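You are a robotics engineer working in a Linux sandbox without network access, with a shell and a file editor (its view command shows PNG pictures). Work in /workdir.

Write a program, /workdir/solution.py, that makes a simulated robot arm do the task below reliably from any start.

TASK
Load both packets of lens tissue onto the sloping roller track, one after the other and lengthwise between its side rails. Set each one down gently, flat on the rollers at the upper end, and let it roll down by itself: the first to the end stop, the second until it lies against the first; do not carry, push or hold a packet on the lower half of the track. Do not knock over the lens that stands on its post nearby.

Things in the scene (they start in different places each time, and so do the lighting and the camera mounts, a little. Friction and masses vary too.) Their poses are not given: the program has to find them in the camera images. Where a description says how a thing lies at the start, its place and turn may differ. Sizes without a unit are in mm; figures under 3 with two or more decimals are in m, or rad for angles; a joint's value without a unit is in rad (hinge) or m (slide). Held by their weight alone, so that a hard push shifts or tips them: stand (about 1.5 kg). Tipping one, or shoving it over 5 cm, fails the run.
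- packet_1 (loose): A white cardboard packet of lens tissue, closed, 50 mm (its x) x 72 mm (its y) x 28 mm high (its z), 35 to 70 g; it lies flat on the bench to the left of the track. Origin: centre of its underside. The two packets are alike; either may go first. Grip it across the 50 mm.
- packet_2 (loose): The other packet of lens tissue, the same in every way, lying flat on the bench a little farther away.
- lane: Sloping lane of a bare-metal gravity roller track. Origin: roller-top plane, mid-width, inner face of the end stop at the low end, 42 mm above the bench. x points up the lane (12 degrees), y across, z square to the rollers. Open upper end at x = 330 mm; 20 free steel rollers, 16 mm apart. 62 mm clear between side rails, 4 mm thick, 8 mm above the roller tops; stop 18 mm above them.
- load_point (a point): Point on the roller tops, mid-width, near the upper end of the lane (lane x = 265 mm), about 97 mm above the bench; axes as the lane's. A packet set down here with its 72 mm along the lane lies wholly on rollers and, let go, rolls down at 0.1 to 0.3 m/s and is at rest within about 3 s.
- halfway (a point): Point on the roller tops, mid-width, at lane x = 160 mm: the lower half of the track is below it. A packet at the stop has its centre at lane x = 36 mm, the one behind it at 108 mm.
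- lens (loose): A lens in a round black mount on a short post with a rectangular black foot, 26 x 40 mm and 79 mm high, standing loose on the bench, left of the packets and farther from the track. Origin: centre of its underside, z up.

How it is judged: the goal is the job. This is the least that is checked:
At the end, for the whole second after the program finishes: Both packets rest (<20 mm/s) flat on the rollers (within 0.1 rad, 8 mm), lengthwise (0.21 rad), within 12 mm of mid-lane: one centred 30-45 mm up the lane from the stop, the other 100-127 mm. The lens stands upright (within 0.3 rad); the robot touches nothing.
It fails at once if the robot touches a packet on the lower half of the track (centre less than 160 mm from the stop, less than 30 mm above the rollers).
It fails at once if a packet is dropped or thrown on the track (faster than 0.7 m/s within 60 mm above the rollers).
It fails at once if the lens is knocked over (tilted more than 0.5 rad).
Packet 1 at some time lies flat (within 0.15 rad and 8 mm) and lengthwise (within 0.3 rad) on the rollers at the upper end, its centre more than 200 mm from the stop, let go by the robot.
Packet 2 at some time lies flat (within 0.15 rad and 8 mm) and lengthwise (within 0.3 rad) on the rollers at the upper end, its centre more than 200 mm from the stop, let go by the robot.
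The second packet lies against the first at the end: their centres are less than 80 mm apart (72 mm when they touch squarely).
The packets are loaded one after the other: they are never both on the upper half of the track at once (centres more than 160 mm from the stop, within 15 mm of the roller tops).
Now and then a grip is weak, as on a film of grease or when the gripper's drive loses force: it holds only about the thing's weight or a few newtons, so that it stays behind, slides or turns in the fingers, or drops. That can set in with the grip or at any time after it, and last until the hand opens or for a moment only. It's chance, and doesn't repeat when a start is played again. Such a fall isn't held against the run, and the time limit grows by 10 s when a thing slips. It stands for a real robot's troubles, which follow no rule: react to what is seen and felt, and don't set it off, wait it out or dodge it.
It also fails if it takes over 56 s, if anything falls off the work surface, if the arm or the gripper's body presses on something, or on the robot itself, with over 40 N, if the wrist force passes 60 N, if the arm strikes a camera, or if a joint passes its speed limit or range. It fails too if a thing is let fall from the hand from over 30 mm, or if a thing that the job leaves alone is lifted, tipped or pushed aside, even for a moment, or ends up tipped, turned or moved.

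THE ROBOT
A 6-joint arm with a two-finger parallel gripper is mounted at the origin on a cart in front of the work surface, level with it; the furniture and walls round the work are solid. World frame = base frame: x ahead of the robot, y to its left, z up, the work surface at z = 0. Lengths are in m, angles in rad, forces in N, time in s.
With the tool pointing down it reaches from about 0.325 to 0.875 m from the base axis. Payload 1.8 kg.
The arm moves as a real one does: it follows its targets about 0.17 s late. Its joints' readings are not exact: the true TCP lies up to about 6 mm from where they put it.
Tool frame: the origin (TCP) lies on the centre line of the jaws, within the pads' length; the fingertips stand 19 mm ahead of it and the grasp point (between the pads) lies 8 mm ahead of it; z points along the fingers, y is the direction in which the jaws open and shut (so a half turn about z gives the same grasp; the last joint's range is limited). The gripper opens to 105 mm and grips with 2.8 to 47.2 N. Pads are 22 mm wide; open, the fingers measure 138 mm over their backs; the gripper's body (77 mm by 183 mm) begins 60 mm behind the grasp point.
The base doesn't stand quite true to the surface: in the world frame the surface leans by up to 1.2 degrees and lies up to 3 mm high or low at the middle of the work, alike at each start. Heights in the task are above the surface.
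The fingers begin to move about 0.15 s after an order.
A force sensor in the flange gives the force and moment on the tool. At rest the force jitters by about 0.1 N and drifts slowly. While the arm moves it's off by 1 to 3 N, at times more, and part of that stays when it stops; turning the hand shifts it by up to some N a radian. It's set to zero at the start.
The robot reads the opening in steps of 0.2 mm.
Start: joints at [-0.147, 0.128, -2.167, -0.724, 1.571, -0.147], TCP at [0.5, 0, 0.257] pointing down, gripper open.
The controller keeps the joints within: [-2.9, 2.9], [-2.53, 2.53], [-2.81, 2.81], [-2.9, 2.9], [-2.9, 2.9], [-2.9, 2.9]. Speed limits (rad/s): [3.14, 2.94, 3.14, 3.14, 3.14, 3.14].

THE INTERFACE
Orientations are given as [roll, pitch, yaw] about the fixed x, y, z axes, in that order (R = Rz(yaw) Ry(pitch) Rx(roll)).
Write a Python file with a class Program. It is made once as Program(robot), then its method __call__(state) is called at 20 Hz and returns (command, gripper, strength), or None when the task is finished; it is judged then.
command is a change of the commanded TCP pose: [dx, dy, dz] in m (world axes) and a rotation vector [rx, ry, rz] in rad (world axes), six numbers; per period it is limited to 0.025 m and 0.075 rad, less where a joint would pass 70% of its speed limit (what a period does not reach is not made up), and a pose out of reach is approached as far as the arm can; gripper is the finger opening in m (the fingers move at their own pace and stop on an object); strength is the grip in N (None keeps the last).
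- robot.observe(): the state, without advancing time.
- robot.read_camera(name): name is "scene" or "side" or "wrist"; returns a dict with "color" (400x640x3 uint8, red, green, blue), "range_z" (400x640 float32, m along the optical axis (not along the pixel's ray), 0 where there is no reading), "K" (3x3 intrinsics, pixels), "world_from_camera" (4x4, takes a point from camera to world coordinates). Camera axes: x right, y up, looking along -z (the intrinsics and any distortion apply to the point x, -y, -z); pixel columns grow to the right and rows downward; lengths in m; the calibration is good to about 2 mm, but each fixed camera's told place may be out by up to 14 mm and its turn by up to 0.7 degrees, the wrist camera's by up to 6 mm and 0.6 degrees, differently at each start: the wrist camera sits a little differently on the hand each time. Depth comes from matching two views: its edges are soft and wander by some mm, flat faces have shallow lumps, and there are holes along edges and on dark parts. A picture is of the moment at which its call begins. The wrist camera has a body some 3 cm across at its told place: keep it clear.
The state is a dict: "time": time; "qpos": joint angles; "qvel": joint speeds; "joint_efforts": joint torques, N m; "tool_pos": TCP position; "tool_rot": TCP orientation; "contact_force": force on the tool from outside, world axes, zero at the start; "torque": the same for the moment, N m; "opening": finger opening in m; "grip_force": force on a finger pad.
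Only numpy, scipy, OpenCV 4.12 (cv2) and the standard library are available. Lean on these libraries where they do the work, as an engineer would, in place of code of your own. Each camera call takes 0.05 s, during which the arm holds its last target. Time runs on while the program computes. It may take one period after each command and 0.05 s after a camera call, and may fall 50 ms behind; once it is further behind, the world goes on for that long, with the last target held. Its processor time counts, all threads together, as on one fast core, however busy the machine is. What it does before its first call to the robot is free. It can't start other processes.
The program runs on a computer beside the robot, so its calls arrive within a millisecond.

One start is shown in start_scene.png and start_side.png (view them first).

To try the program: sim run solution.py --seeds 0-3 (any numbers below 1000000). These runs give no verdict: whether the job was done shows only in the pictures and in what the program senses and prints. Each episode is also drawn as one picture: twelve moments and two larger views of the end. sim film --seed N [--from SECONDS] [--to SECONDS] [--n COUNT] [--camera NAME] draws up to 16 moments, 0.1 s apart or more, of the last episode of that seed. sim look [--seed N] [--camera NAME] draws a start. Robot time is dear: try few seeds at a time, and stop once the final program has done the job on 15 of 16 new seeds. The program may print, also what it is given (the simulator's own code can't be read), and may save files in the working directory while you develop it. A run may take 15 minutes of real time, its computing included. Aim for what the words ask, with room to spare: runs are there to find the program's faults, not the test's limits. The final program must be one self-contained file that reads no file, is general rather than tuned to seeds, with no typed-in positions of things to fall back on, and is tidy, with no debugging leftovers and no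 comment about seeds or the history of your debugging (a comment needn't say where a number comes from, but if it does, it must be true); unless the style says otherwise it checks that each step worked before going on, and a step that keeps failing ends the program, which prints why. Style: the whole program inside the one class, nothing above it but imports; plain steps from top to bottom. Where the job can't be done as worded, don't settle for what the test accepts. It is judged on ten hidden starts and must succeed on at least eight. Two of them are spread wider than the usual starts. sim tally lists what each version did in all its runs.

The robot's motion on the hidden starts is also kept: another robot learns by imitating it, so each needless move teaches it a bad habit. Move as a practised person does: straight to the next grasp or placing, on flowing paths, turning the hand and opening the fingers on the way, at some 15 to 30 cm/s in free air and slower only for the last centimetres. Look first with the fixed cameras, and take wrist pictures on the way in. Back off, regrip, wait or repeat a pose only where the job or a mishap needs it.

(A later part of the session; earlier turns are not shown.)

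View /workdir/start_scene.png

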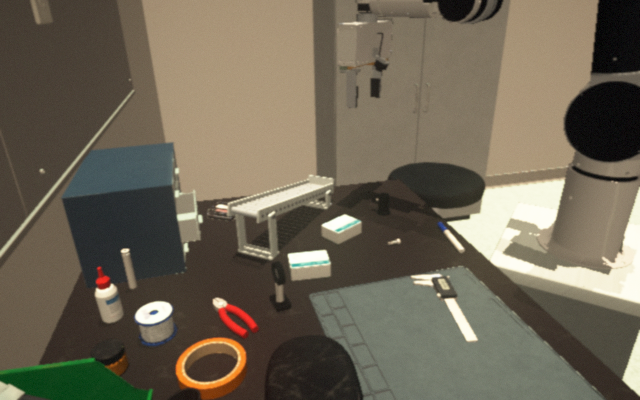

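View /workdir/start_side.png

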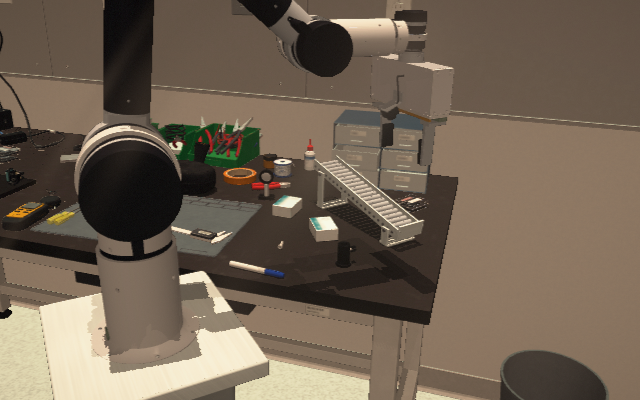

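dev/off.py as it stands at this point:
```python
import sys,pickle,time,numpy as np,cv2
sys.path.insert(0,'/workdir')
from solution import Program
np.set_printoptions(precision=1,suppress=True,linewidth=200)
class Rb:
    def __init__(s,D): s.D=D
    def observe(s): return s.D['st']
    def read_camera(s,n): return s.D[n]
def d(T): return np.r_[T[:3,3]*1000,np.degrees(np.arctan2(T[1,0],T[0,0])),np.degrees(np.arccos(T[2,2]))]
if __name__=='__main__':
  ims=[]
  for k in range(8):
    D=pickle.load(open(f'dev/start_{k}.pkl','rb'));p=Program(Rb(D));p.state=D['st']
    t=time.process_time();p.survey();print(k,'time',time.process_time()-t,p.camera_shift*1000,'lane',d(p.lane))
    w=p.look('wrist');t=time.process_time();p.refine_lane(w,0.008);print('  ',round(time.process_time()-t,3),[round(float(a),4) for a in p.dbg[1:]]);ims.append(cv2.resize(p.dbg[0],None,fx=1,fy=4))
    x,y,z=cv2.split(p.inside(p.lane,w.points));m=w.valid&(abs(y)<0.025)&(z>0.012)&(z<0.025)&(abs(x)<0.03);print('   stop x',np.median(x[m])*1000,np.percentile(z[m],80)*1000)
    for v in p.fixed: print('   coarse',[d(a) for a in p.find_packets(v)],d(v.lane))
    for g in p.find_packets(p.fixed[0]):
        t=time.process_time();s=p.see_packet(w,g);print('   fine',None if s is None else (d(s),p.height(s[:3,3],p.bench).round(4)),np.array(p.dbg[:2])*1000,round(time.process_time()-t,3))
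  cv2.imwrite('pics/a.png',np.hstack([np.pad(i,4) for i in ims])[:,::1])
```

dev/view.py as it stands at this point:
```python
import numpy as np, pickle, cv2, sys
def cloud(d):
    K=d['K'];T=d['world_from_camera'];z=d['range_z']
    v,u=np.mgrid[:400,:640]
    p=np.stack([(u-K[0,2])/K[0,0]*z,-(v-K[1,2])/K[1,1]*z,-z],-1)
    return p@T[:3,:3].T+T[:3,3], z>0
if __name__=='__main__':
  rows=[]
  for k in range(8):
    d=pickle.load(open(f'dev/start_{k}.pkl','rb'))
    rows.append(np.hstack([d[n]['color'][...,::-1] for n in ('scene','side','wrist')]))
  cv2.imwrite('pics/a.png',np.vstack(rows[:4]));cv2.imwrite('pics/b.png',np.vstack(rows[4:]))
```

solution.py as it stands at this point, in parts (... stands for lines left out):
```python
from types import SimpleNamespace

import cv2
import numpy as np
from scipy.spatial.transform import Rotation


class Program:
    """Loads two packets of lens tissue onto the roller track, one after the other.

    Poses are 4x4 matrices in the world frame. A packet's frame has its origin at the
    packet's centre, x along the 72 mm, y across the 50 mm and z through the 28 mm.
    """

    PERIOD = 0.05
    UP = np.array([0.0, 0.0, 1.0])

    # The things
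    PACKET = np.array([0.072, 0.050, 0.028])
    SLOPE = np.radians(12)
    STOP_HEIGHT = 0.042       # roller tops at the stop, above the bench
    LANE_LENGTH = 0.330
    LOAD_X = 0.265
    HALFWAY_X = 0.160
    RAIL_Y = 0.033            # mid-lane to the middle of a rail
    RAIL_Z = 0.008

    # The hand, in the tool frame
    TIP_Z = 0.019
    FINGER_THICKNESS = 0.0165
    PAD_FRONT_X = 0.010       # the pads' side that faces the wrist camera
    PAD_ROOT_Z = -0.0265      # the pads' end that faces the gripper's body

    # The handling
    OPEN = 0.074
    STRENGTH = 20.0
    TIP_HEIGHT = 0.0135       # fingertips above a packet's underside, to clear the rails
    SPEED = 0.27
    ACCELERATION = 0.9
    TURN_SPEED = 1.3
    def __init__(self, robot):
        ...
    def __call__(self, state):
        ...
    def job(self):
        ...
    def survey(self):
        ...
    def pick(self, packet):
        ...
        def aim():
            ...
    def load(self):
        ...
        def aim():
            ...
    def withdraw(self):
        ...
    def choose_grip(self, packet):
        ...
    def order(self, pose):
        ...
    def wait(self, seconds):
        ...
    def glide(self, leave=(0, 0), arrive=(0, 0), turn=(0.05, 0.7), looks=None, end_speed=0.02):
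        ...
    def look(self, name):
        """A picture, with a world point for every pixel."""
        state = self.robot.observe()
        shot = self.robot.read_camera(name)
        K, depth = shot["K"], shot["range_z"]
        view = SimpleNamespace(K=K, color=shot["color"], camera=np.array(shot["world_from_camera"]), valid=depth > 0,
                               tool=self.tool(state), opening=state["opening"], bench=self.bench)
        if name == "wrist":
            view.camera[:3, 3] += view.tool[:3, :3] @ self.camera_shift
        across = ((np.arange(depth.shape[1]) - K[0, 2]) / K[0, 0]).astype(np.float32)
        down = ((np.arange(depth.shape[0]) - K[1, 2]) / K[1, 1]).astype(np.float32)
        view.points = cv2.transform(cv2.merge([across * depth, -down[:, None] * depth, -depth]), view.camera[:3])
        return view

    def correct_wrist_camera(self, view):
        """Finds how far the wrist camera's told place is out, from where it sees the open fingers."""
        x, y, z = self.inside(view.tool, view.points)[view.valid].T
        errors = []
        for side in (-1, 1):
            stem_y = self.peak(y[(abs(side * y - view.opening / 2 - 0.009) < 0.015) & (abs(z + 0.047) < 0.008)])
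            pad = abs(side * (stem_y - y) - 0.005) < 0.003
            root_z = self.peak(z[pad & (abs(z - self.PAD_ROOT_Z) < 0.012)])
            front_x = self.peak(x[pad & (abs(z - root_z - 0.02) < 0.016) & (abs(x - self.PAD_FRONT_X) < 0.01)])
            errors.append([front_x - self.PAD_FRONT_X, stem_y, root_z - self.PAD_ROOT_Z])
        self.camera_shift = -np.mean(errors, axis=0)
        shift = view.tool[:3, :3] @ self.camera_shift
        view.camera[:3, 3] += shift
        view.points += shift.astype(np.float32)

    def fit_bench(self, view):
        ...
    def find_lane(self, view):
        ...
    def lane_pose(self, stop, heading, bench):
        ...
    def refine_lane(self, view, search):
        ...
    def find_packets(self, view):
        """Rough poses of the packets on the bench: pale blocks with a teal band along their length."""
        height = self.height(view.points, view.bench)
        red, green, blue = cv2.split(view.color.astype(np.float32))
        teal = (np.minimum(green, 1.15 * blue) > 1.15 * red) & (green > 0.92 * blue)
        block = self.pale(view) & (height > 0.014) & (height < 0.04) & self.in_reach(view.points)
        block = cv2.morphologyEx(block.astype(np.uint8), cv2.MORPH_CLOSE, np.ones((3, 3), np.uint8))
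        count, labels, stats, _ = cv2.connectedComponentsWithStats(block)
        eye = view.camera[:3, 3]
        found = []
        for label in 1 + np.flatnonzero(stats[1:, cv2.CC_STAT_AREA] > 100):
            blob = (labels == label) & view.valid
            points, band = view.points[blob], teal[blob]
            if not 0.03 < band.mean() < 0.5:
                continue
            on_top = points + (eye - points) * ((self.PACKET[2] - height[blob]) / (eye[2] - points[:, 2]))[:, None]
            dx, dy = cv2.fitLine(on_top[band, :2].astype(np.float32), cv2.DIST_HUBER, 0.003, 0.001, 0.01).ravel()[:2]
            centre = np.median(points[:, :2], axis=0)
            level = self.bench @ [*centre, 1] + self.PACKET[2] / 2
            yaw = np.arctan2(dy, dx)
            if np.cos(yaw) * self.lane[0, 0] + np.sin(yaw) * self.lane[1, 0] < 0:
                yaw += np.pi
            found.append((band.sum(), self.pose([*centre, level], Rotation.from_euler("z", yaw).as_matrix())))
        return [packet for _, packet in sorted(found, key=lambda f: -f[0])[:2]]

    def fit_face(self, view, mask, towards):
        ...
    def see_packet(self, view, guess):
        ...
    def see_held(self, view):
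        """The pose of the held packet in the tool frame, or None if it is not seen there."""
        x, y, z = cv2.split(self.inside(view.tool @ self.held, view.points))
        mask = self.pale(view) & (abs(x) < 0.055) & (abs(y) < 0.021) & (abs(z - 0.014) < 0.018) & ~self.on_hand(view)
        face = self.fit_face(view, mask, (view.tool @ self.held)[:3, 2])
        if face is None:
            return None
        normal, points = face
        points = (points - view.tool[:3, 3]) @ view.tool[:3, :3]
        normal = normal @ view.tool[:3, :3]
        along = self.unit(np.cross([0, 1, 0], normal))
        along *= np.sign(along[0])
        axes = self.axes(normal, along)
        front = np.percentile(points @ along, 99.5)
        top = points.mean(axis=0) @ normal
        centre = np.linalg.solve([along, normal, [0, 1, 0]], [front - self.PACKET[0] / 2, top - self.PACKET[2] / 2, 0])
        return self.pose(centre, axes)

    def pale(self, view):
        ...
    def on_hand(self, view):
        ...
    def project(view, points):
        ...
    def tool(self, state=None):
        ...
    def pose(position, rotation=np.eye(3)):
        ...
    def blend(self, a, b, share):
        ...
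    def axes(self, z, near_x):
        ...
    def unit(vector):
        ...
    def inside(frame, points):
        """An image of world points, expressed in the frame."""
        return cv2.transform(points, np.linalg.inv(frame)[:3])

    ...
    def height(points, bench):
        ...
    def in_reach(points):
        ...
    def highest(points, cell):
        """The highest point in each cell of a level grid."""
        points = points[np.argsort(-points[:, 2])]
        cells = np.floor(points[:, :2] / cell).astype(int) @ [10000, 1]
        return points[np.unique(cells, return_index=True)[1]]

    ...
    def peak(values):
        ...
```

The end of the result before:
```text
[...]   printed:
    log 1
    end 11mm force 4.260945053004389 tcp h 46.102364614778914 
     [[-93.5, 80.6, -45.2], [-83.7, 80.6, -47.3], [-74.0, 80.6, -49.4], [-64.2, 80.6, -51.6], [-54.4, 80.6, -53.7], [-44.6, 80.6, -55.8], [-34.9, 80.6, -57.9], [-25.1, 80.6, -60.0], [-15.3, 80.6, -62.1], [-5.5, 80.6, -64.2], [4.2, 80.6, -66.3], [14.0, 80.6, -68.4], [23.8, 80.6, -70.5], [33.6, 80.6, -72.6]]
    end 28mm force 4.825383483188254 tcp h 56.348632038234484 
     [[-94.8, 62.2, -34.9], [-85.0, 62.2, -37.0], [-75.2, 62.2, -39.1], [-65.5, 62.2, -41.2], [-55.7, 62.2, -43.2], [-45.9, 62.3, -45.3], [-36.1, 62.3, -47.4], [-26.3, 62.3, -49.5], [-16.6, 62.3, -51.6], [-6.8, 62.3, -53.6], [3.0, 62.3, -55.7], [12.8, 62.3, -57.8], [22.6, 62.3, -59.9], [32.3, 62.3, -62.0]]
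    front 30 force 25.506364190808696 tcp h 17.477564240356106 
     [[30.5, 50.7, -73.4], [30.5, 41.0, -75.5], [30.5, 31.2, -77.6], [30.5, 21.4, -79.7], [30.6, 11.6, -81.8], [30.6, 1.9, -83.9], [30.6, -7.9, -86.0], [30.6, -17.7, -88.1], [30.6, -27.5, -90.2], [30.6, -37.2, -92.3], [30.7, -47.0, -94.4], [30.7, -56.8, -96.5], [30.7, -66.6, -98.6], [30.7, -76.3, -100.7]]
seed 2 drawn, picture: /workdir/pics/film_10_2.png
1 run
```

```bash
cd /workdir; cat > solution.py <<'E'
from itertools import product
from types import SimpleNamespace

import cv2
import numpy as np
from scipy.spatial.transform import Rotation


class Program:
    """Loads two packets of lens tissue onto the roller track, one after the other.

    Poses are 4x4 matrices in the world frame. A packet's frame lies at its centre, with x along
    the 72 mm, y across the 50 mm and z out of the printed face. A grip is the tool's pose in the
    packet's frame. The steps are generators that yield one command for each period.
    """

    PERIOD = 0.05
    UP = np.array([0.0, 0.0, 1.0])

    # The things
    PACKET = np.array([0.072, 0.050, 0.028])
    SLOPE = np.radians(12)
    STOP_HEIGHT = 0.042       # roller tops at the stop, above the bench
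    LANE_LENGTH = 0.330
    LOAD_X = 0.265
    HALFWAY_X = 0.160
    RAIL_Y = 0.033            # mid-lane to the middle of a rail
    RAIL_Z = 0.008
    LEGS_X = (0.035, 0.285)

    # The hand, in the tool frame
    TIP_Z = 0.019
    PAD_FRONT_X = 0.010       # the pads' side that faces the wrist camera
    PAD_ROOT_Z = -0.0265      # the pads' end that faces the gripper's body

    # The handling
    ATTEMPTS = 6
    PLAY = 0.024              # how much wider than the packet the fingers open
    STRENGTH = 20.0
    TIP_HEIGHT = 0.0125       # fingertips above a packet's underside, so that they clear the rails
    SPEED = 0.27
    ACCELERATION = 0.9
    TURN_SPEED = 1.25

    def __init__(self, robot):
        self.robot = robot
        self.random = np.random.default_rng(0)
        self.camera_shift = np.zeros(3)
        self.bench = None
        self.held = None          # pose of the packet in the tool frame, while one is held
        self.loaded = 0
        self.opening = self.PACKET[1] + self.PLAY
        self.steps = self.job()

    def __call__(self, state):
        self.state = state
        try:
            return next(self.steps, None)
        except RuntimeError as reason:
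            print("Stopped:", reason)
            return None

    # ------------------------------------------------------------------ the job

    def job(self):
        self.survey()
        packet = self.waiting.pop(0)
        failures = 0
        while True:
            # Take the packet and set it on the track.
            trouble = yield from self.pick_and_load(packet)
            if trouble is None:
                self.loaded += 1
                if self.waiting:
                    packet = self.waiting.pop(0)
                    continue
                trouble = yield from self.see_them_settle()
                if trouble is None:
                    print("Both packets lie at the stop.")
                    return

            # Something went wrong: find out where the packet is now.
            print(f"{self.state['time']:.1f} s: {trouble}")
            failures += 1
            if failures == self.ATTEMPTS:
                raise RuntimeError(f"{failures} attempts failed, the last because {trouble}")
            raise RuntimeError(trouble)

    def survey(self):
        """Finds the bench, the track, the packets and the things to keep clear of."""
        self.target = self.tool(self.state)
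        scene, side, wrist = self.look("scene"), self.look("side"), self.look("wrist")
        self.correct_wrist_camera(wrist)
        for view in (scene, side, wrist):
            view.bench = self.fit_bench(view)
        self.bench, self.empty_side, self.scene_bench = wrist.bench, side, scene.bench

        lanes = [lane for lane in map(self.find_lane, (scene, side)) if lane is not None]
        if not lanes:
            raise RuntimeError("the fixed cameras do not show the track")
        lane = np.mean(lanes, axis=0)
        self.lane = self.lane_pose(lane[:2, 3], lane[:2, 0], self.bench)
        self.lane_doubt = 0.025
        for _ in range(2):
            self.refine_lane(wrist)

        guesses = self.find_packets(scene)
        guesses += [g for g in self.find_packets(side) if all(self.distance(g, other) > 0.07 for other in guesses)]
        if len(guesses) < 2:
            raise RuntimeError("the fixed cameras do not show two packets")
        self.waiting = []
        for guess in guesses[:2]:
            seen = self.see_packet(wrist, guess)
            self.waiting.append(guess if seen is None else seen)
        self.waiting.sort(key=lambda packet: self.distance(packet, self.target))
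        self.things = self.find_things(scene)

    def pick_and_load(self, packet):
        grip = self.choose_grip(packet)
        if grip is None:
            return "no room for the hand"
        return (yield from self.pick(packet, grip)) or (yield from self.load())

    def pick(self, packet, grip):
        """Goes to the packet, aiming with the wrist camera on the way in, and grips it."""
        width = abs(grip[:3, 1]) @ self.PACKET
        self.packet, sightings = packet, []

        def aim():
            seen = self.see_packet(self.look("wrist"), self.packet)
            if seen is not None:
                sightings.append(seen)
                self.packet, self.goal = seen, seen @ grip
            return None

        def last_aim():
            aim()
            return None if sightings else "the packet is not where it was expected"

        self.opening, self.goal = width + self.PLAY, packet @ grip
        low = self.height(self.target[:3, 3], self.bench) < 0.16
        trouble = yield from self.glide(leave=-0.018 * low * self.target[:3, 2], arrive=0.045 * self.goal[:3, 2],
                                        looks=[(0.12, aim), (0.06, last_aim)], end_speed=0.03)
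        if trouble:
            return trouble

        self.opening = 0.0
        for _ in range(16):
            yield self.order(self.target)
            if self.state["grip_force"] > self.STRENGTH / 2:
                break
        else:
            return "the grip is weak or empty"
        if abs(self.state["opening"] - width) > 0.008:
            return "the fingers did not close on the packet's sides"
        self.held = np.linalg.inv(self.tool(self.state)) @ self.packet
        self.held[1, 3] = 0
        return None

    def load(self):
        """Carries the held packet to the load point, sets it on the rollers and lets go."""
        def seat():
            place = self.lane @ self.pose([self.LOAD_X, 0, self.PACKET[2] / 2])
            return place @ facing

        def aim():
            view = self.look("wrist")
            held = self.see_held(view)
            if held is None:
                return "the packet is not seen in the hand"
            self.held = held
            self.refine_lane(view)
            self.goal = self.pose(0.003 * self.lane[:3, 2]) @ seat() @ np.linalg.inv(self.held)
            return None

        facing = self.pose([0, 0, 0], np.diag([1, 1, 1] if (self.target @ self.held)[:3, 0] @ self.lane[:3, 0] > 0 else [-1, -1, 1]))
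        self.goal = self.pose(0.003 * self.lane[:3, 2]) @ seat() @ np.linalg.inv(self.held)
        trouble = yield from self.glide(leave=0.025 * self.UP, arrive=-0.017 * self.lane[:3, 2],
                                        looks=[(0.21, aim), (0.12, aim), (0.04, aim)], end_speed=0.015)
        return trouble or (yield from self.set_down(seat()))

    def set_down(self, place):
        """Lowers the held packet the last millimetres until it is felt to rest, and lets go."""
        normal = -self.unit(self.goal[:3, 3] - (place @ np.linalg.inv(self.held))[:3, 3]) * -1
        forces = []
        for step in range(30):
            gap = ((self.tool(self.state) @ self.held)[:3, 3] - place[:3, 3]) @ normal
            forces.append(self.state["contact_force"] @ normal)
            push = forces[-1] - np.median(forces[:5])
            if push > 6 and gap > 0.003:
                return "the packet touched something too early"
            if gap < -0.002 or (push > 1.2 and gap < 0.002):
                break
            yield self.order(self.pose(-(0.0007 if step < 7 else 0.0002) * normal) @ self.target)
        else:
            return "the packet did not come to rest"
        self.target_relief = 0
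        width = self.state["opening"]
        self.opening, self.held = min(width + self.PLAY, 0.105), None
        yield self.order(self.pose(0.0006 * normal) @ self.target)
        for _ in range(20):
            if self.state["opening"] > width + 0.002:
                return None
            yield self.order(self.target)
        raise RuntimeError("the fingers do not open")

    def see_them_settle(self):
        """Lifts the hand clear and watches until both packets lie still at the stop."""
        self.goal = self.pose(-0.06 * self.target[:3, 2]) @ self.target
        yield from self.glide(leave=-0.06 * self.target[:3, 2], end_speed=0.05)
        before = None
        for _ in range(14):
            row = self.see_row()
            print(self.state["time"], row)
            if row is not None and before is not None and np.allclose(row, before, atol=0.004) and self.queued(row) == 2:
                return None
            before = row
            yield from self.wait(0.35)
        return "the packets do not lie together at the stop"

    def queued(self, row):
        """How many packets lie in a closed row at the stop, or None if it is not such a row."""
        if row is None:
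            return 0
        count = round((row[1] - row[0]) / self.PACKET[0])
        return count if row[0] < 0.035 and abs(row[1] - row[0] - count * self.PACKET[0]) < 0.025 else None

    # ------------------------------------------------------------------ planning

    def choose_grip(self, packet):
        """The plainest grip across the 50 mm that leaves the hand room, leaning away from the track if need be."""
        options = []
        for flip, pitch, roll in product((0, np.pi), np.radians([0, 10, -10, 20, -20, 30, -30]), np.radians([0, 3, -3, 6, -6, 9, -9, 12, -12])):
            turn = Rotation.from_euler("xyz", [np.pi + roll, pitch, flip]).as_matrix()
            tip_z = self.TIP_HEIGHT + 0.011 * abs(np.sin(pitch)) + 0.03 * abs(np.sin(roll)) - self.PACKET[2] / 2
            grip = self.pose([0, 0, tip_z + 0.006], turn) @ self.pose([0, 0, 0.006 - self.TIP_Z])
            swing = self.angle(self.target, packet @ grip)
            options.append((swing + 2 * abs(pitch) + 6 * abs(roll), grip))
        options.sort(key=lambda option: option[0])
        best = (0.002, None)
        for _, grip in options:
            hand = packet @ grip
            room = self.clearance(np.array([hand, hand @ self.pose([0, 0, -0.025])]), self.PACKET[1] + self.PLAY).min()
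            if room > 0.007:
                return grip
            best = max(best, (room, grip), key=lambda option: option[0])
        return best[1]

    def obstacles(self):
        """Balls that cover the track, the waiting packet and the other things: centres and radii."""
        xs = np.arange(0, self.LANE_LENGTH + 0.001, 0.006)
        frame = [(x, y, z, 0.002) for x in xs for y in (-self.RAIL_Y, self.RAIL_Y) for z in (self.RAIL_Z - 0.002, -0.016)]
        rollers = [(x, y, -0.007, 0.007) for x in xs[::2] for y in (-0.015, 0.015)]
        legs = [(x - drop * np.sin(self.SLOPE), y, -drop * np.cos(self.SLOPE), 0.009)
                for x in self.LEGS_X for y in (-0.034, 0.034)
                for drop in np.arange(0.012, self.STOP_HEIGHT + x * np.sin(self.SLOPE), 0.01)]
        balls = np.array(frame + rollers + legs)
        balls[:, :3] = balls[:, :3] @ self.lane[:3, :3].T + self.lane[:3, 3]
        for packet in self.waiting:
            grid = np.array(list(product(np.linspace(-0.028, 0.028, 5), np.linspace(-0.017, 0.017, 3), [0.004])))
            balls = np.vstack([balls, np.c_[grid @ packet[:3, :3].T + packet[:3, 3], np.full(len(grid), 0.012)]])
        return np.vstack([balls, self.things]).astype(np.float32)

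    def clearance(self, hands, opening, held=None):
        """For each pose of the hand, the least room that it, and any packet in it, has from the obstacles."""
        finger = opening / 2 + 0.00825
        boxes = [(self.pose([0, finger, -0.0205]), [0.011, 0.00825, 0.0395]),
                 (self.pose([0, -finger, -0.0205]), [0.011, 0.00825, 0.0395]),
                 (self.pose([0, 0, -0.065]), [0.022, finger + 0.027, 0.005]),       # finger carriages
                 (self.pose([0, 0, -0.120]), [0.022, 0.0915, 0.050]),               # body
                 (self.pose([-0.038, 0, -0.076]), [0.018, 0.025, 0.024]),           # block on the body's back
                 (self.pose(self.camera_place), [0.02, 0.02, 0.02])]
        if held is not None:
            boxes.append((held, self.PACKET / 2))
        balls = self.obstacles()
        balls = balls[np.linalg.norm(balls[:, None, :3] - hands[::4, :3, 3], axis=2).min(axis=1) < 0.2]
        room = np.full(len(hands), 0.05)
        for box, half in boxes:
            frames = (hands @ box).astype(np.float32)
            local = (balls[:, :3] - frames[:, None, :3, 3]) @ frames[:, :3, :3]
            outside = np.maximum(abs(local) - np.float32(half), 0)
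            room = np.minimum(room, (np.sqrt(np.einsum("ijk,ijk->ij", outside, outside)) - balls[:, 3]).min(axis=1, initial=1))
        return room

    def arch(self, start, goal, leave, arrive, level, u):
        """Poses along a path: straight out (u from 0 to 1), over an arch (1 to 2), straight in (2 to 3)."""
        u = np.atleast_1d(u)[:, None]
        a, d = start[:3, 3] + leave, goal[:3, 3] - arrive
        span = np.linalg.norm(d - a)
        b = a + self.UP * max(0, level - a[2]) + leave * min(1, 10 * span)
        c = d + self.UP * max(0, level - d[2]) - arrive * min(1, 10 * span)
        t = np.clip(u - 1, 0, 1)
        poses = np.tile(np.eye(4), (len(u), 1, 1))
        poses[:, :3, 3] = ((1 - t) ** 3 * a + 3 * t * (1 - t) ** 2 * b + 3 * t ** 2 * (1 - t) * c + t ** 3 * d
                           - np.clip(1 - u, 0, 1) * leave + np.clip(u - 2, 0, 1) * arrive)
        share = np.clip(t / 0.85, 0, 1)
        share = share - np.sin(2 * np.pi * share) / (2 * np.pi) * 0.0 + 0.6 * (share * share * (3 - 2 * share) - share)
        turn = Rotation.from_matrix(goal[:3, :3] @ start[:3, :3].T).as_rotvec()
        poses[:, :3, :3] = Rotation.from_rotvec(share * turn).as_matrix() @ start[:3, :3]
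        return poses

    def arch_level(self, start, goal, leave, arrive):
        """The lowest arch that passes everything with room to spare."""
        opening = self.opening if self.held is None else self.state["opening"]
        lowest = min(start[2, 3], goal[2, 3])
        for level in lowest + np.arange(0, 0.26, 0.025):
            room = self.clearance(self.arch(start, goal, leave, arrive, level, np.linspace(1, 2, 17)), opening, self.held)
            if np.all(room >= np.minimum(0.018, min(room[0], room[-1]) - 0.001)):
                break
        return level

    def timetable(self, poses, end_speed):
        """When to pass each pose, and how far it then is to the end."""
        steps = np.diff(poses[:, :3, 3], axis=0)
        lengths = np.linalg.norm(steps, axis=1) + 1e-7
        left = np.r_[np.cumsum(lengths[::-1])[::-1], 0]
        turns = Rotation.from_matrix(poses[1:, :3, :3] @ poses[:-1, :3, :3].transpose(0, 2, 1)).magnitude()
        lengths = np.maximum(lengths, 0.02 * turns)
        limit = np.minimum(self.SPEED, self.TURN_SPEED * lengths / (turns + 1e-9))
        speeds = np.minimum(np.r_[0.0, limit], end_speed + 4.5 * left)
        for i in range(len(lengths)):
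            speeds[i + 1] = min(speeds[i + 1], np.sqrt(speeds[i] ** 2 + 2 * self.ACCELERATION * lengths[i]))
        for i in reversed(range(len(lengths))):
            speeds[i] = min(speeds[i], np.sqrt(speeds[i + 1] ** 2 + 2 * self.ACCELERATION * lengths[i]))
        return np.r_[0, np.cumsum(2 * lengths / (speeds[1:] + speeds[:-1]))], left

    # ------------------------------------------------------------------ moving

    def glide(self, leave=np.zeros(3), arrive=np.zeros(3), looks=(), end_speed=0.03):
        """Moves to self.goal in one flowing path. Returns what went wrong, or None.

        Each look is a distance from the end and a function to call there, which may shift self.goal.
        """
        start, goal, looks = self.target, self.goal, list(looks)
        level = self.arch_level(start, goal, leave, arrive)
        us = np.linspace(0, 3, 91)
        times, left = self.timetable(self.arch(start, goal, leave, arrive, level, us), end_speed)
        clock, looked = 0.0, False
        while clock < times[-1] or self.distance(goal, self.goal) > 0.0005:
            # A picture holds the target for a period; the steps before and after it make that up.
            due = looks and np.interp(clock + 1.5 * self.PERIOD, times, left) <= looks[0][0] and clock > 0.25
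            clock += self.PERIOD * (1 + 0.5 * bool(due) + 0.5 * looked)
            goal = self.blend(goal, self.goal, 0.4)
            before = self.target
            yield self.order(self.arch(start, goal, leave, arrive, level, np.interp(clock, times, us))[0])
            heading = self.target[:3, 3] - before[:3, 3]
            if self.state["contact_force"] @ heading < -12 * np.linalg.norm(heading):
                yield from self.recoil()
                return "the hand ran into something"
            if self.held is not None and self.state["opening"] < abs(self.held[1, :3]) @ self.PACKET - 0.008:
                self.held = None
                return "the packet slipped out of the hand"
            looked = bool(due)
            trouble = looks.pop(0)[1]() if due else None
            if trouble:
                return trouble
        return None

    def recoil(self):
        """Takes the pressure off after an unexpected contact."""
        back = self.pose(0.004 * self.unit(self.state["contact_force"])) @ self.tool(self.state)
        for _ in range(4):
            yield self.order(back)

    def wait(self, seconds):
        for _ in range(round(seconds / self.PERIOD)):
            yield self.order(self.target)

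    def order(self, pose):
        """The command that takes the arm's target to the pose, or as far as one period allows."""
        shift = pose[:3, 3] - self.target[:3, 3]
        turn = Rotation.from_matrix(pose[:3, :3] @ self.target[:3, :3].T).as_rotvec()
        share = 1 / max(1, np.linalg.norm(shift) / 0.024, np.linalg.norm(turn) / 0.074)
        self.target = self.blend(self.target, pose, share)
        return np.r_[shift, turn] * share, self.opening, self.STRENGTH

    # ------------------------------------------------------------------ seeing

    def look(self, name):
        """A picture, with a world point for every pixel."""
        state = self.robot.observe()
        shot = self.robot.read_camera(name)
        K, depth = shot["K"], shot["range_z"]
        view = SimpleNamespace(K=K, color=shot["color"], depth=depth, valid=depth > 0, bench=self.bench,
                               camera=np.array(shot["world_from_camera"]), tool=self.tool(state),
                               opening=state["opening"])
        if name == "wrist":
            view.camera[:3, 3] += view.tool[:3, :3] @ self.camera_shift
        across = ((np.arange(depth.shape[1]) - K[0, 2]) / K[0, 0]).astype(np.float32)
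        down = ((np.arange(depth.shape[0]) - K[1, 2]) / K[1, 1]).astype(np.float32)
        view.points = cv2.transform(cv2.merge([across * depth, -down[:, None] * depth, -depth]), view.camera[:3])
        return view

    def correct_wrist_camera(self, view):
        """Finds how far the wrist camera's told place is out, from where it sees the open fingers."""
        x, y, z = self.inside(view.tool, view.points)[view.valid].T
        errors = []
        for side in (-1, 1):
            stem_y = self.peak(y[(abs(side * y - view.opening / 2 - 0.009) < 0.015) & (abs(z + 0.047) < 0.008)])
            pad = abs(side * (stem_y - y) - 0.005) < 0.003
            root_z = self.peak(z[pad & (abs(z - self.PAD_ROOT_Z) < 0.012)])
            front_x = self.peak(x[pad & (abs(z - root_z - 0.02) < 0.016) & (abs(x - self.PAD_FRONT_X) < 0.01)])
            errors.append([front_x - self.PAD_FRONT_X, stem_y, root_z - self.PAD_ROOT_Z])
        self.camera_shift = -np.mean(errors, axis=0)
        shift = view.tool[:3, :3] @ self.camera_shift
        view.camera[:3, 3] += shift
        view.points += shift.astype(np.float32)
        self.camera_place = (np.linalg.inv(view.tool) @ view.camera)[:3, 3]

    def fit_bench(self, view):
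        """The bench as the plane z = a x + b y + c."""
        points = view.points[::4, ::4][view.valid[::4, ::4]].astype(float)
        points = points[self.in_reach(points) & (abs(points[:, 2]) < 0.035)]
        terms = np.c_[points[:, :2], np.ones(len(points))]
        plane = np.array([0, 0, np.median(points[:, 2])])
        for tolerance in (0.015, 0.008, 0.004, 0.003, 0.002):
            on = abs(terms @ plane - points[:, 2]) < tolerance
            plane = np.linalg.lstsq(terms[on], points[on, 2], rcond=None)[0]
        return plane

    def find_lane(self, view):
        """A rough pose of the lane: each point votes for where the stop would be if it lay on the slope."""
        height = self.height(view.points, view.bench)
        band = view.valid & (height > 0.036) & (height < 0.125) & self.in_reach(view.points)
        x, y, height = self.highest(np.c_[view.points[band][:, :2], height[band]], 0.008).T
        run = (height - self.STOP_HEIGHT) / np.tan(self.SLOPE)
        best = (0, None, None)
        for yaw in np.radians(np.arange(0, 360, 3)):
            c, s = np.cos(yaw), np.sin(yaw)
            cells = (np.c_[x * c + y * s - run, y * c - x * s] * 100 + 150).astype(int)
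            votes = np.bincount(cells @ [300, 1], minlength=300 * 300).reshape(300, 300)
            votes = cv2.boxFilter(votes.astype(np.float32), -1, (7, 3), normalize=False)
            if votes.max() > best[0]:
                along, across = (np.array(divmod(votes.argmax(), 300)) - 149.5) / 100
                best = (votes.max(), [along * c - across * s, along * s + across * c], [c, s])
        return self.lane_pose(best[1], best[2], view.bench) if best[0] > 120 else None

    def lane_pose(self, stop, heading, bench):
        up = self.unit([-bench[0], -bench[1], 1])
        across = self.unit(np.cross(up, [*heading, 0]))
        along = np.cos(self.SLOPE) * np.cross(across, up) + np.sin(self.SLOPE) * up
        return self.pose([*stop, bench @ [*stop, 1] + self.STOP_HEIGHT], self.axes(np.cross(along, across), along))

    def refine_lane(self, view):
        """Corrects the lane's height from the rollers' depth, and its line from the rails' bright tops."""
        x, y, z = cv2.split(self.inside(self.lane, view.points))
        rollers = view.valid & (abs(y) < 0.022) & (x > 0.13) & (x < 0.31) & (abs(z) < 0.004 + self.lane_doubt / 2)
        rise = float(np.percentile(z[rollers], 85)) if rollers.sum() > 1500 else 0.0
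        lane = self.lane @ self.pose([0, 0, rise])

        # Redraw the picture on the plane of the rails' tops, leaving out what is hidden.
        step = 0.0005
        xs, ys = np.arange(0.01, 0.325, 0.002), step * np.arange(-180, 180)
        grid = np.stack(np.broadcast_arrays(xs[:, None], ys, self.RAIL_Z), axis=-1).astype(np.float32)
        u, v = self.project(view, cv2.transform(grid, lane[:3]))
        hidden = cv2.dilate((view.valid & (z > rise + 0.02)).astype(np.uint8), np.ones((11, 11), np.uint8))
        clear = cv2.remap(1 - hidden, u, v, cv2.INTER_NEAREST).astype(np.float32)
        grey = cv2.blur(cv2.remap(view.color[..., 1].astype(np.float32), u, v, cv2.INTER_LINEAR), (3, 1))
        seen = np.roll(clear, 3, 1) * np.roll(clear, -3, 1)
        fall = (np.roll(grey, 3, 1) - np.roll(grey, -3, 1)) * seen

        # Slide and turn the rails' four edges over it until they match.
        outer, inner = round((self.RAIL_Y + 0.002) / step), round((self.RAIL_Y - 0.002) / step)
        match = (np.roll(fall, -outer, 1) - np.roll(fall, outer, 1)
                 + 0.5 * (np.roll(fall, inner, 1) - np.roll(fall, -inner, 1)))
        middle = len(ys) // 2
        rails = seen[:, middle - outer] + seen[:, middle + outer]
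        if rails.sum() < 25:
            return
        pivot = np.average(xs, weights=rails)
        long_enough = np.sqrt(np.average((xs - pivot) ** 2, weights=rails)) > 0.035
        yaws = 5 * self.lane_doubt * np.linspace(-1, 1, 41) if long_enough else np.zeros(1)
        shifts = np.arange(-round(self.lane_doubt / step), round(self.lane_doubt / step) + 1)
        columns = middle + np.rint(yaws[:, None] * (xs - pivot) / step).astype(int)
        scores = match[np.arange(len(xs))[:, None], columns[..., None] + shifts].sum(axis=1)
        i, j = np.unravel_index(scores.argmax(), scores.shape)
        self.dbg = (round(rise * 1000, 1), int(rollers.sum()), int(rails.sum()), int(scores[i, j] / rails.sum()), shifts[j] / 2, round(yaws[i], 3))
        if scores[i, j] < 40 * rails.sum():
            return
        turn = Rotation.from_rotvec(yaws[i] * lane[2, :3]).as_matrix()
        self.lane = lane @ self.pose([pivot, shifts[j] * step, 0], turn) @ self.pose([-pivot, 0, 0])

        # The stop is where the slope has come down to its known height.
        if long_enough and self.lane_doubt > 0.008:
            too_high = self.height(self.lane[:3, 3], self.bench) - self.STOP_HEIGHT
            self.lane = self.lane @ self.pose([-too_high / np.sin(self.SLOPE), 0, 0])
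            self.lane_doubt = max(0.008, self.lane_doubt / 2)

    def find_packets(self, view):
        """Rough poses of the packets on the bench: pale blocks with a teal band along their length."""
        height = self.height(view.points, view.bench)
        teal = self.teal(view.color)
        block = self.pale(view) & (height > 0.014) & (height < 0.04) & self.in_reach(view.points)
        eye = view.camera[:3, 3]
        found = []
        for blob in self.blobs(block, 100):
            blob &= view.valid
            points, band = view.points[blob], teal[blob]
            if not 0.03 < band.mean() < 0.5:
                continue
            on_top = points + (eye - points) * ((self.PACKET[2] - height[blob]) / (eye[2] - points[:, 2]))[:, None]
            dx, dy = cv2.fitLine(on_top[band, :2].astype(np.float32), cv2.DIST_HUBER, 0.003, 0.001, 0.01).ravel()[:2]
            centre = np.median(points[:, :2], axis=0)
            level = self.bench @ [*centre, 1] + self.PACKET[2] / 2
            found.append((band.sum(), self.pose([*centre, level], self.axes(self.UP, [dx, dy, 0]))))
        return [packet for _, packet in sorted(found, key=lambda entry: -entry[0])[:2]]

    def find_things(self, view):
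        """Columns of balls that cover whatever else stands on the bench, the lens among it."""
        window = np.ones((3, 3), np.uint8)
        smeared = cv2.dilate(view.depth, window) - cv2.erode(np.where(view.valid, view.depth, np.float32(9)), window) > 0.02
        height = self.height(view.points, view.bench)
        x, y, _ = cv2.split(self.inside(self.lane, view.points))
        track = (abs(y) < 0.07) & (abs(x - self.LANE_LENGTH / 2) < self.LANE_LENGTH / 2 + 0.04)
        mask = view.valid & ~smeared & ~track & (height > 0.02) & (height < 0.2) & self.in_reach(view.points)
        tops = self.highest(np.c_[view.points[mask][:, :2], height[mask]], 0.012)
        for packet in self.waiting:
            tops = tops[(np.linalg.norm(tops[:, :2] - packet[:2, 3], axis=1) > 0.075) | (tops[:, 2] > 0.04)]
        balls = [(x, y, self.bench @ [x, y, 1] + z, 0.012) for x, y, top in tops for z in np.arange(top, 0, -0.025)[:3]]
        return np.reshape(balls, (-1, 4))

    def see_packet(self, view, guess):
        """The exact pose of a packet that lies near the guess, or None if its upper face is not in view."""
        near = np.linalg.norm(self.inside(guess, view.points), axis=2) < 0.075
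        face = self.fit_face(view, near & self.loose(view), self.UP)
        if face is None:
            return None
        normal, points, _ = face
        frame = self.pose(points.mean(axis=0), self.axes(normal, [1, 0, 0]))
        flat = (points - frame[:3, 3]) @ frame[:3, :2]
        (cx, cy), (length, width), angle = cv2.minAreaRect(flat.astype(np.float32))
        if length < width:
            length, width, angle = width, length, angle + 90
        frame = frame @ self.pose([cx, cy, 0], Rotation.from_euler("z", angle, degrees=True).as_matrix())
        for order in ([0, 1, 2], [0, 2, 1], [1, 2, 0]):
            size = self.PACKET[order]
            if max(abs(length - size[0]), abs(width - size[1])) < 0.006:
                axes = np.empty((3, 3))
                axes[:, order] = frame[:3, :3]
                x, z = (axis * np.copysign(1, axis @ guess[:3, k]) for k, axis in ((0, axes[:, 0]), (2, axes[:, 2])))
                return self.pose(frame[:3, 3] - normal * size[2] / 2, self.axes(z, x))
        return None

    def see_held(self, view):
        """The pose of the held packet in the tool frame, or None if it is not seen there."""
        guess = view.tool @ self.held
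        x, y, z = cv2.split(self.inside(guess, view.points))
        mask = self.pale(view) & ~self.on_hand(view) & (abs(x) < 0.055) & (abs(y) < 0.021) & (abs(z - 0.012) < 0.02)
        face = self.fit_face(view, mask, guess[:3, 2])
        if face is None:
            return None
        normal, points = face[0] @ view.tool[:3, :3], (face[1] - view.tool[:3, 3]) @ view.tool[:3, :3]
        along = self.unit(np.cross(normal, [0, 1, 0]))
        front, top = np.percentile(points @ along, 99.5), points.mean(axis=0) @ normal
        centre = np.linalg.solve([along, normal, [0, 1, 0]], [front - self.PACKET[0] / 2, top - self.PACKET[2] / 2, 0])
        return self.pose(centre, self.axes(normal, along * np.sign(along @ self.held[:3, 0])))

    def see_row(self):
        """Where what has come onto the track begins and ends along the lane, or None if it is empty."""
        view, empty = self.look("side"), self.empty_side
        x, y, z = cv2.split(self.inside(self.lane, view.points))
        new = view.valid & empty.valid & (empty.depth - view.depth > 0.02)
        new &= (abs(y) < 0.05) & (abs(z - 0.02) < 0.03) & (abs(x - self.LANE_LENGTH / 2) < 0.2)
        new = cv2.morphologyEx(new.astype(np.uint8), cv2.MORPH_OPEN, np.ones((3, 3), np.uint8)) > 0
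        return np.percentile(x[new], [2, 98]) if new.sum() > 80 else None

    def fit_face(self, view, mask, towards):
        """The largest flat patch in the mask that faces the given way: its normal, points and colours."""
        points = view.points[mask]
        if len(points) < 300:
            return None
        sample = points[self.random.integers(len(points), size=600)]
        a, b, c = sample.reshape(3, -1, 3)
        normals = np.cross(b - a, c - a)
        normals /= np.linalg.norm(normals, axis=1, keepdims=True) + 1e-12
        support = (abs(sample @ normals.T - np.sum(a * normals, axis=1)) < 0.001).sum(axis=0)
        best = np.argmax(support * (abs(normals @ towards) > 0.65))
        centre, normal = a[best], normals[best]
        for _ in range(3):
            on = abs((points - centre) @ normal) < 0.0015
            if on.sum() < 200:
                return None
            centre, normal = points[on].mean(axis=0), np.linalg.eigh(np.cov(points[on].T))[1][:, 0]
        face = np.zeros_like(mask)
        face[mask] = on
        patch = next(self.blobs(face, 200, trim=5), None)
        if patch is None:
            return None
        points = view.points[patch & face]
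        normal = normal * np.sign(normal @ towards)
        return normal, points - np.outer((points - centre) @ normal, normal), view.color[patch & face]

    def loose(self, view):
        """The pixels that may belong to a packet: pale, raised, and neither on the hand nor on the track."""
        x, y, z = cv2.split(self.inside(self.lane, view.points))
        track = (abs(y) < 0.044) & (abs(z + 0.007) < 0.019) & (abs(x - self.LANE_LENGTH / 2) < 0.175)
        return self.pale(view) & (self.height(view.points, view.bench) > 0.01) & ~track & ~self.on_hand(view)

    def pale(self, view):
        """The pixels that are clearly brighter than the bench."""
        green = view.color[..., 1]
        bench = view.valid[::8, ::8] & (abs(self.height(view.points[::8, ::8], view.bench)) < 0.005)
        return view.valid & (green > 30 + (np.percentile(green[::8, ::8][bench], 20) if bench.any() else 50))

    def on_hand(self, view):
        x, y, z = cv2.split(self.inside(view.tool, view.points))
        fingers = (abs(x) < 0.015) & (abs(abs(y) - view.opening / 2 - 0.009) < 0.012) & (z < self.TIP_Z + 0.003)
        return fingers | (z < -0.045)

    @staticmethod
    def teal(color):
        red, green, blue = np.moveaxis(color.astype(np.float32), -1, 0)
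        return (np.minimum(green, 1.15 * blue) > 1.15 * red) & (green > 0.92 * blue)

    @staticmethod
    def blobs(mask, least, trim=1):
        """The mask's connected parts, largest first, with pinholes filled and thin fringes trimmed."""
        mask = cv2.morphologyEx(mask.astype(np.uint8), cv2.MORPH_CLOSE, np.ones((3, 3), np.uint8))
        mask = cv2.morphologyEx(mask, cv2.MORPH_OPEN, np.ones((trim, trim), np.uint8))
        _, labels, stats, _ = cv2.connectedComponentsWithStats(mask)
        areas = stats[1:, cv2.CC_STAT_AREA]
        return (labels == 1 + i for i in np.argsort(-areas) if areas[i] >= least)

    @staticmethod
    def project(view, points):
        """The pixel columns and rows at which an array of world points is seen."""
        x, y, z = cv2.split(cv2.transform(points, np.linalg.inv(view.camera)[:3]))
        K, z = view.K.astype(np.float32), np.minimum(z, -0.01)
        return K[0, 2] - K[0, 0] * x / z, K[1, 2] + K[1, 1] * y / z

    # ------------------------------------------------------------------ geometry

    def tool(self, state):
        return self.pose(state["tool_pos"], Rotation.from_euler("xyz", state["tool_rot"]).as_matrix())

    def blend(self, a, b, share):
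        turn = Rotation.from_matrix(b[:3, :3] @ a[:3, :3].T).as_rotvec()
        return self.pose(a[:3, 3] + share * (b[:3, 3] - a[:3, 3]),
                         Rotation.from_rotvec(share * turn).as_matrix() @ a[:3, :3])

    def axes(self, z, near_x):
        y = self.unit(np.cross(z, near_x))
        return np.c_[np.cross(y, z), y, z]

    @staticmethod
    def pose(position, rotation=np.eye(3)):
        pose = np.eye(4)
        pose[:3, :3], pose[:3, 3] = rotation, position
        return pose

    @staticmethod
    def distance(a, b):
        return np.linalg.norm(a[:3, 3] - b[:3, 3])

    @staticmethod
    def angle(a, b):
        return np.arccos(np.clip((np.sum(a[:3, :3] * b[:3, :3]) - 1) / 2, -1, 1))

    @staticmethod
    def unit(vector):
        return np.asarray(vector, float) / np.linalg.norm(vector)

    @staticmethod
    def inside(frame, points):
        """An image of world points, expressed in the frame."""
        return cv2.transform(points, np.linalg.inv(frame)[:3])

    @staticmethod
    def height(points, bench):
        a, b, c = bench.tolist()
        return points[..., 2] - a * points[..., 0] - b * points[..., 1] - c

    @staticmethod
    def in_reach(points):
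        return (abs(np.hypot(points[..., 0], points[..., 1]) - 0.6) < 0.33) & (points[..., 0] > 0)

    @staticmethod
    def highest(points, cell):
        """The highest point in each cell of a level grid."""
        points = points[np.argsort(-points[:, 2])]
        cells = np.floor(points[:, :2] / cell).astype(int) @ [10000, 1]
        return points[np.unique(cells, return_index=True)[1]]

    @staticmethod
    def peak(values):
        """Where the values crowd most closely."""
        if len(values) < 30:
            raise RuntimeError("the wrist camera does not show the fingers")
        values = np.sort(values)
        crowd = np.searchsorted(values, values + 0.002) - np.arange(len(values))
        first = crowd.argmax()
        return float(values[first:first + crowd[first]].mean())
E
cat > dev/off2.py <<'E'
from off import *
from scipy.spatial.transform import Rotation as Ro
ims=[]
for k in range(8):
    D=pickle.load(open(f'dev/start_{k}.pkl','rb'));p=Program(Rb(D));p.state=D['st']
    t=time.process_time();p.survey();print(k,'time %.2f'%(time.process_time()-t),'lane',d(p.lane),len(p.things),p.lane_doubt)
    im=np.zeros((500,500,3),np.uint8);f=lambda q:(int(600-q[1]*700-150),int(680-q[0]*700))
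    B=p.obstacles()
    for b in B[np.argsort(B[:,2])]: cv2.circle(im,f(b),max(1,int(b[3]*700)),cv2.applyColorMap(np.uint8([[min(255,max(0,b[2])/.13*255)]]),cv2.COLORMAP_TURBO)[0,0].tolist(),-1)
    ims.append(im)
    while p.waiting:
        pk=p.waiting.pop(0);t=time.process_time();g=p.choose_grip(pk);t=time.process_time()-t;H=pk@g
        l=(np.linalg.inv(p.lane)@pk)[:3,3]*1000
        plain=pk@p.pose([0,0,.0175],np.diag([1,-1,-1]))
        t1=time.process_time();lv=p.arch_level(p.target,H,-.018*(p.target[2,3]<.16)*p.target[:3,2],.045*H[:3,2]);t1=time.process_time()-t1
        p.held=np.linalg.inv(g);p.state=dict(p.state,opening=.05)
        sgn=np.sign(pk[:3,0]@p.lane[:3,0])
        S=p.lane@p.pose([.265,0,.017],np.diag([sgn,sgn,1]))@g
        t2=time.process_time();lv2=p.arch_level(H,S,.025*p.UP,-.017*p.lane[:3,2]);t2=time.process_time()-t2
        P=p.arch(H,S,.025*p.UP,-.017*p.lane[:3,2],lv2,np.linspace(0,3,91));T,left=p.timetable(P,.015)
        print('   at',l,d(pk)[3:4],'grip',Ro.from_matrix(g[:3,:3]).as_euler('xyz',degrees=True),'room',p.clearance(np.array([plain,H]),.074)*1000,'%.3f level %.3f %.3f carry %.3f %.3f peak %.3f T %.2f len %.3f'%(t,lv,t1,lv2,t2,P[:,2,3].max(),T[-1],left[0]))
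        p.target=S;p.held=None
cv2.imwrite('pics/a.png',np.vstack([np.hstack(ims[:4]),np.hstack(ims[4:])]))
E
python3 dev/off2.py
```

View /workdir/pics/a.png

```text
0 time 0.15 lane [505.4  41.2  42.   79.3  12.9] 1433 0.008
   at [144.5 146.7 -59.7] [46.4] grip [180.   0.   0.] room [34.3 34.3] 0.004 level 0.033 0.002 carry 0.133 0.009 peak 0.158 T 1.57 len 0.267
   at [278.2 148.5 -88.3] [22.8] grip [180.   0.   0.] room [41.5 41.5] 0.004 level 0.110 0.006 carry 0.160 0.010 peak 0.167 T 1.68 len 0.264
1 time 0.13 lane [520.   63.6  43.1  80.7  12.2] 1362 0.008
   at [134.1 139.9 -57.5] [8.2] grip [180.   0.   0.] room [33.8 33.8] 0.004 level 0.032 0.002 carry 0.132 0.010 peak 0.156 T 1.83 len 0.267
   at [267.3 138.6 -85.9] [33.1] grip [180.   0.   0.] room [26.2 26.2] 0.004 level 0.107 0.006 carry 0.157 0.011 peak 0.164 T 1.58 len 0.253
2 time 0.13 lane [574.8  26.9  43.1  92.2  12.6] 1300 0.008
   at [128.1 125.6 -55.8] [27.2] grip [180.   0.   0.] room [46.9 46.9] 0.004 level 0.033 0.002 carry 0.133 0.008 peak 0.158 T 1.74 len 0.260
   at [283.7 122.8 -89.1] [65.4] grip [177. -10.   0.] room [-2.  10.3] 0.006 level 0.138 0.006 carry 0.188 0.009 peak 0.187 T 1.60 len 0.274
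3 time 0.13 lane [610.   86.9  41.8 101.   12.4] 1359 0.008
   at [124.3 132.2 -55. ] [48.7] grip [180.   0.   0.] room [41.8 41.8] 0.004 level 0.031 0.002 carry 0.131 0.011 peak 0.156 T 1.61 len 0.267
   at [280.1 120.8 -88.2] [75.1] grip [177. -10.   0.] room [-2.   8.9] 0.006 level 0.136 0.009 carry 0.186 0.014 peak 0.185 T 1.59 len 0.271
4 time 0.14 lane [520.2 -10.3  40.8  81.1  12.5] 1405 0.008
   at [147.4 131.1 -59.8] [14.4] grip [180.   0.   0.] room [50. 50.] 0.004 level 0.031 0.002 carry 0.131 0.008 peak 0.155 T 1.75 len 0.254
   at [292.8 135.  -90.9] [52.] grip [180.   0.   0.] room [7.4 7.4] 0.004 level 0.132 0.006 carry 0.157 0.008 peak 0.164 T 1.54 len 0.257
5 time 0.14 lane [529.7  78.   42.   85.   12.3] 1320 0.008
   at [111.6 130.1 -52.5] [13.6] grip [180.   0.   0.] room [31.2 31.2] 0.004 level 0.031 0.002 carry 0.131 0.010 peak 0.155 T 1.82 len 0.274
   at [261.4 149.9 -84.5] [41.8] grip [180.   0.   0.] room [32.7 32.7] 0.004 level 0.107 0.006 carry 0.157 0.010 peak 0.164 T 1.56 len 0.261
6 time 0.14 lane [539.   68.6  42.5  87.6  12.6] 1252 0.008
   at [151.2 137.7 -61.2] [33.7] grip [180.   0.   0.] room [43.9 43.9] 0.004 level 0.033 0.002 carry 0.133 0.010 peak 0.157 T 1.62 len 0.257
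   at [302.7 117.2 -93. ] [80.2] grip [171. -10.   0.] room [-2.   9.2] 0.012 level 0.141 0.007 carry 0.191 0.011 peak 0.190 T 1.61 len 0.276
7 time 0.13 lane [551.6  45.5  41.6  84.5  12.2] 1340 0.008
   at [122.3 145.6 -54.6] [58.1] grip [180.   0.   0.] room [33.8 33.8] 0.004 level 0.031 0.002 carry 0.106 0.009 peak 0.152 T 1.58 len 0.269
   at [287.2 132.9 -89.8] [44.3] grip [180.   0.   0.] room [14. 14.] 0.004 level 0.132 0.009 carry 0.157 0.012 peak 0.164 T 1.53 len 0.254
```

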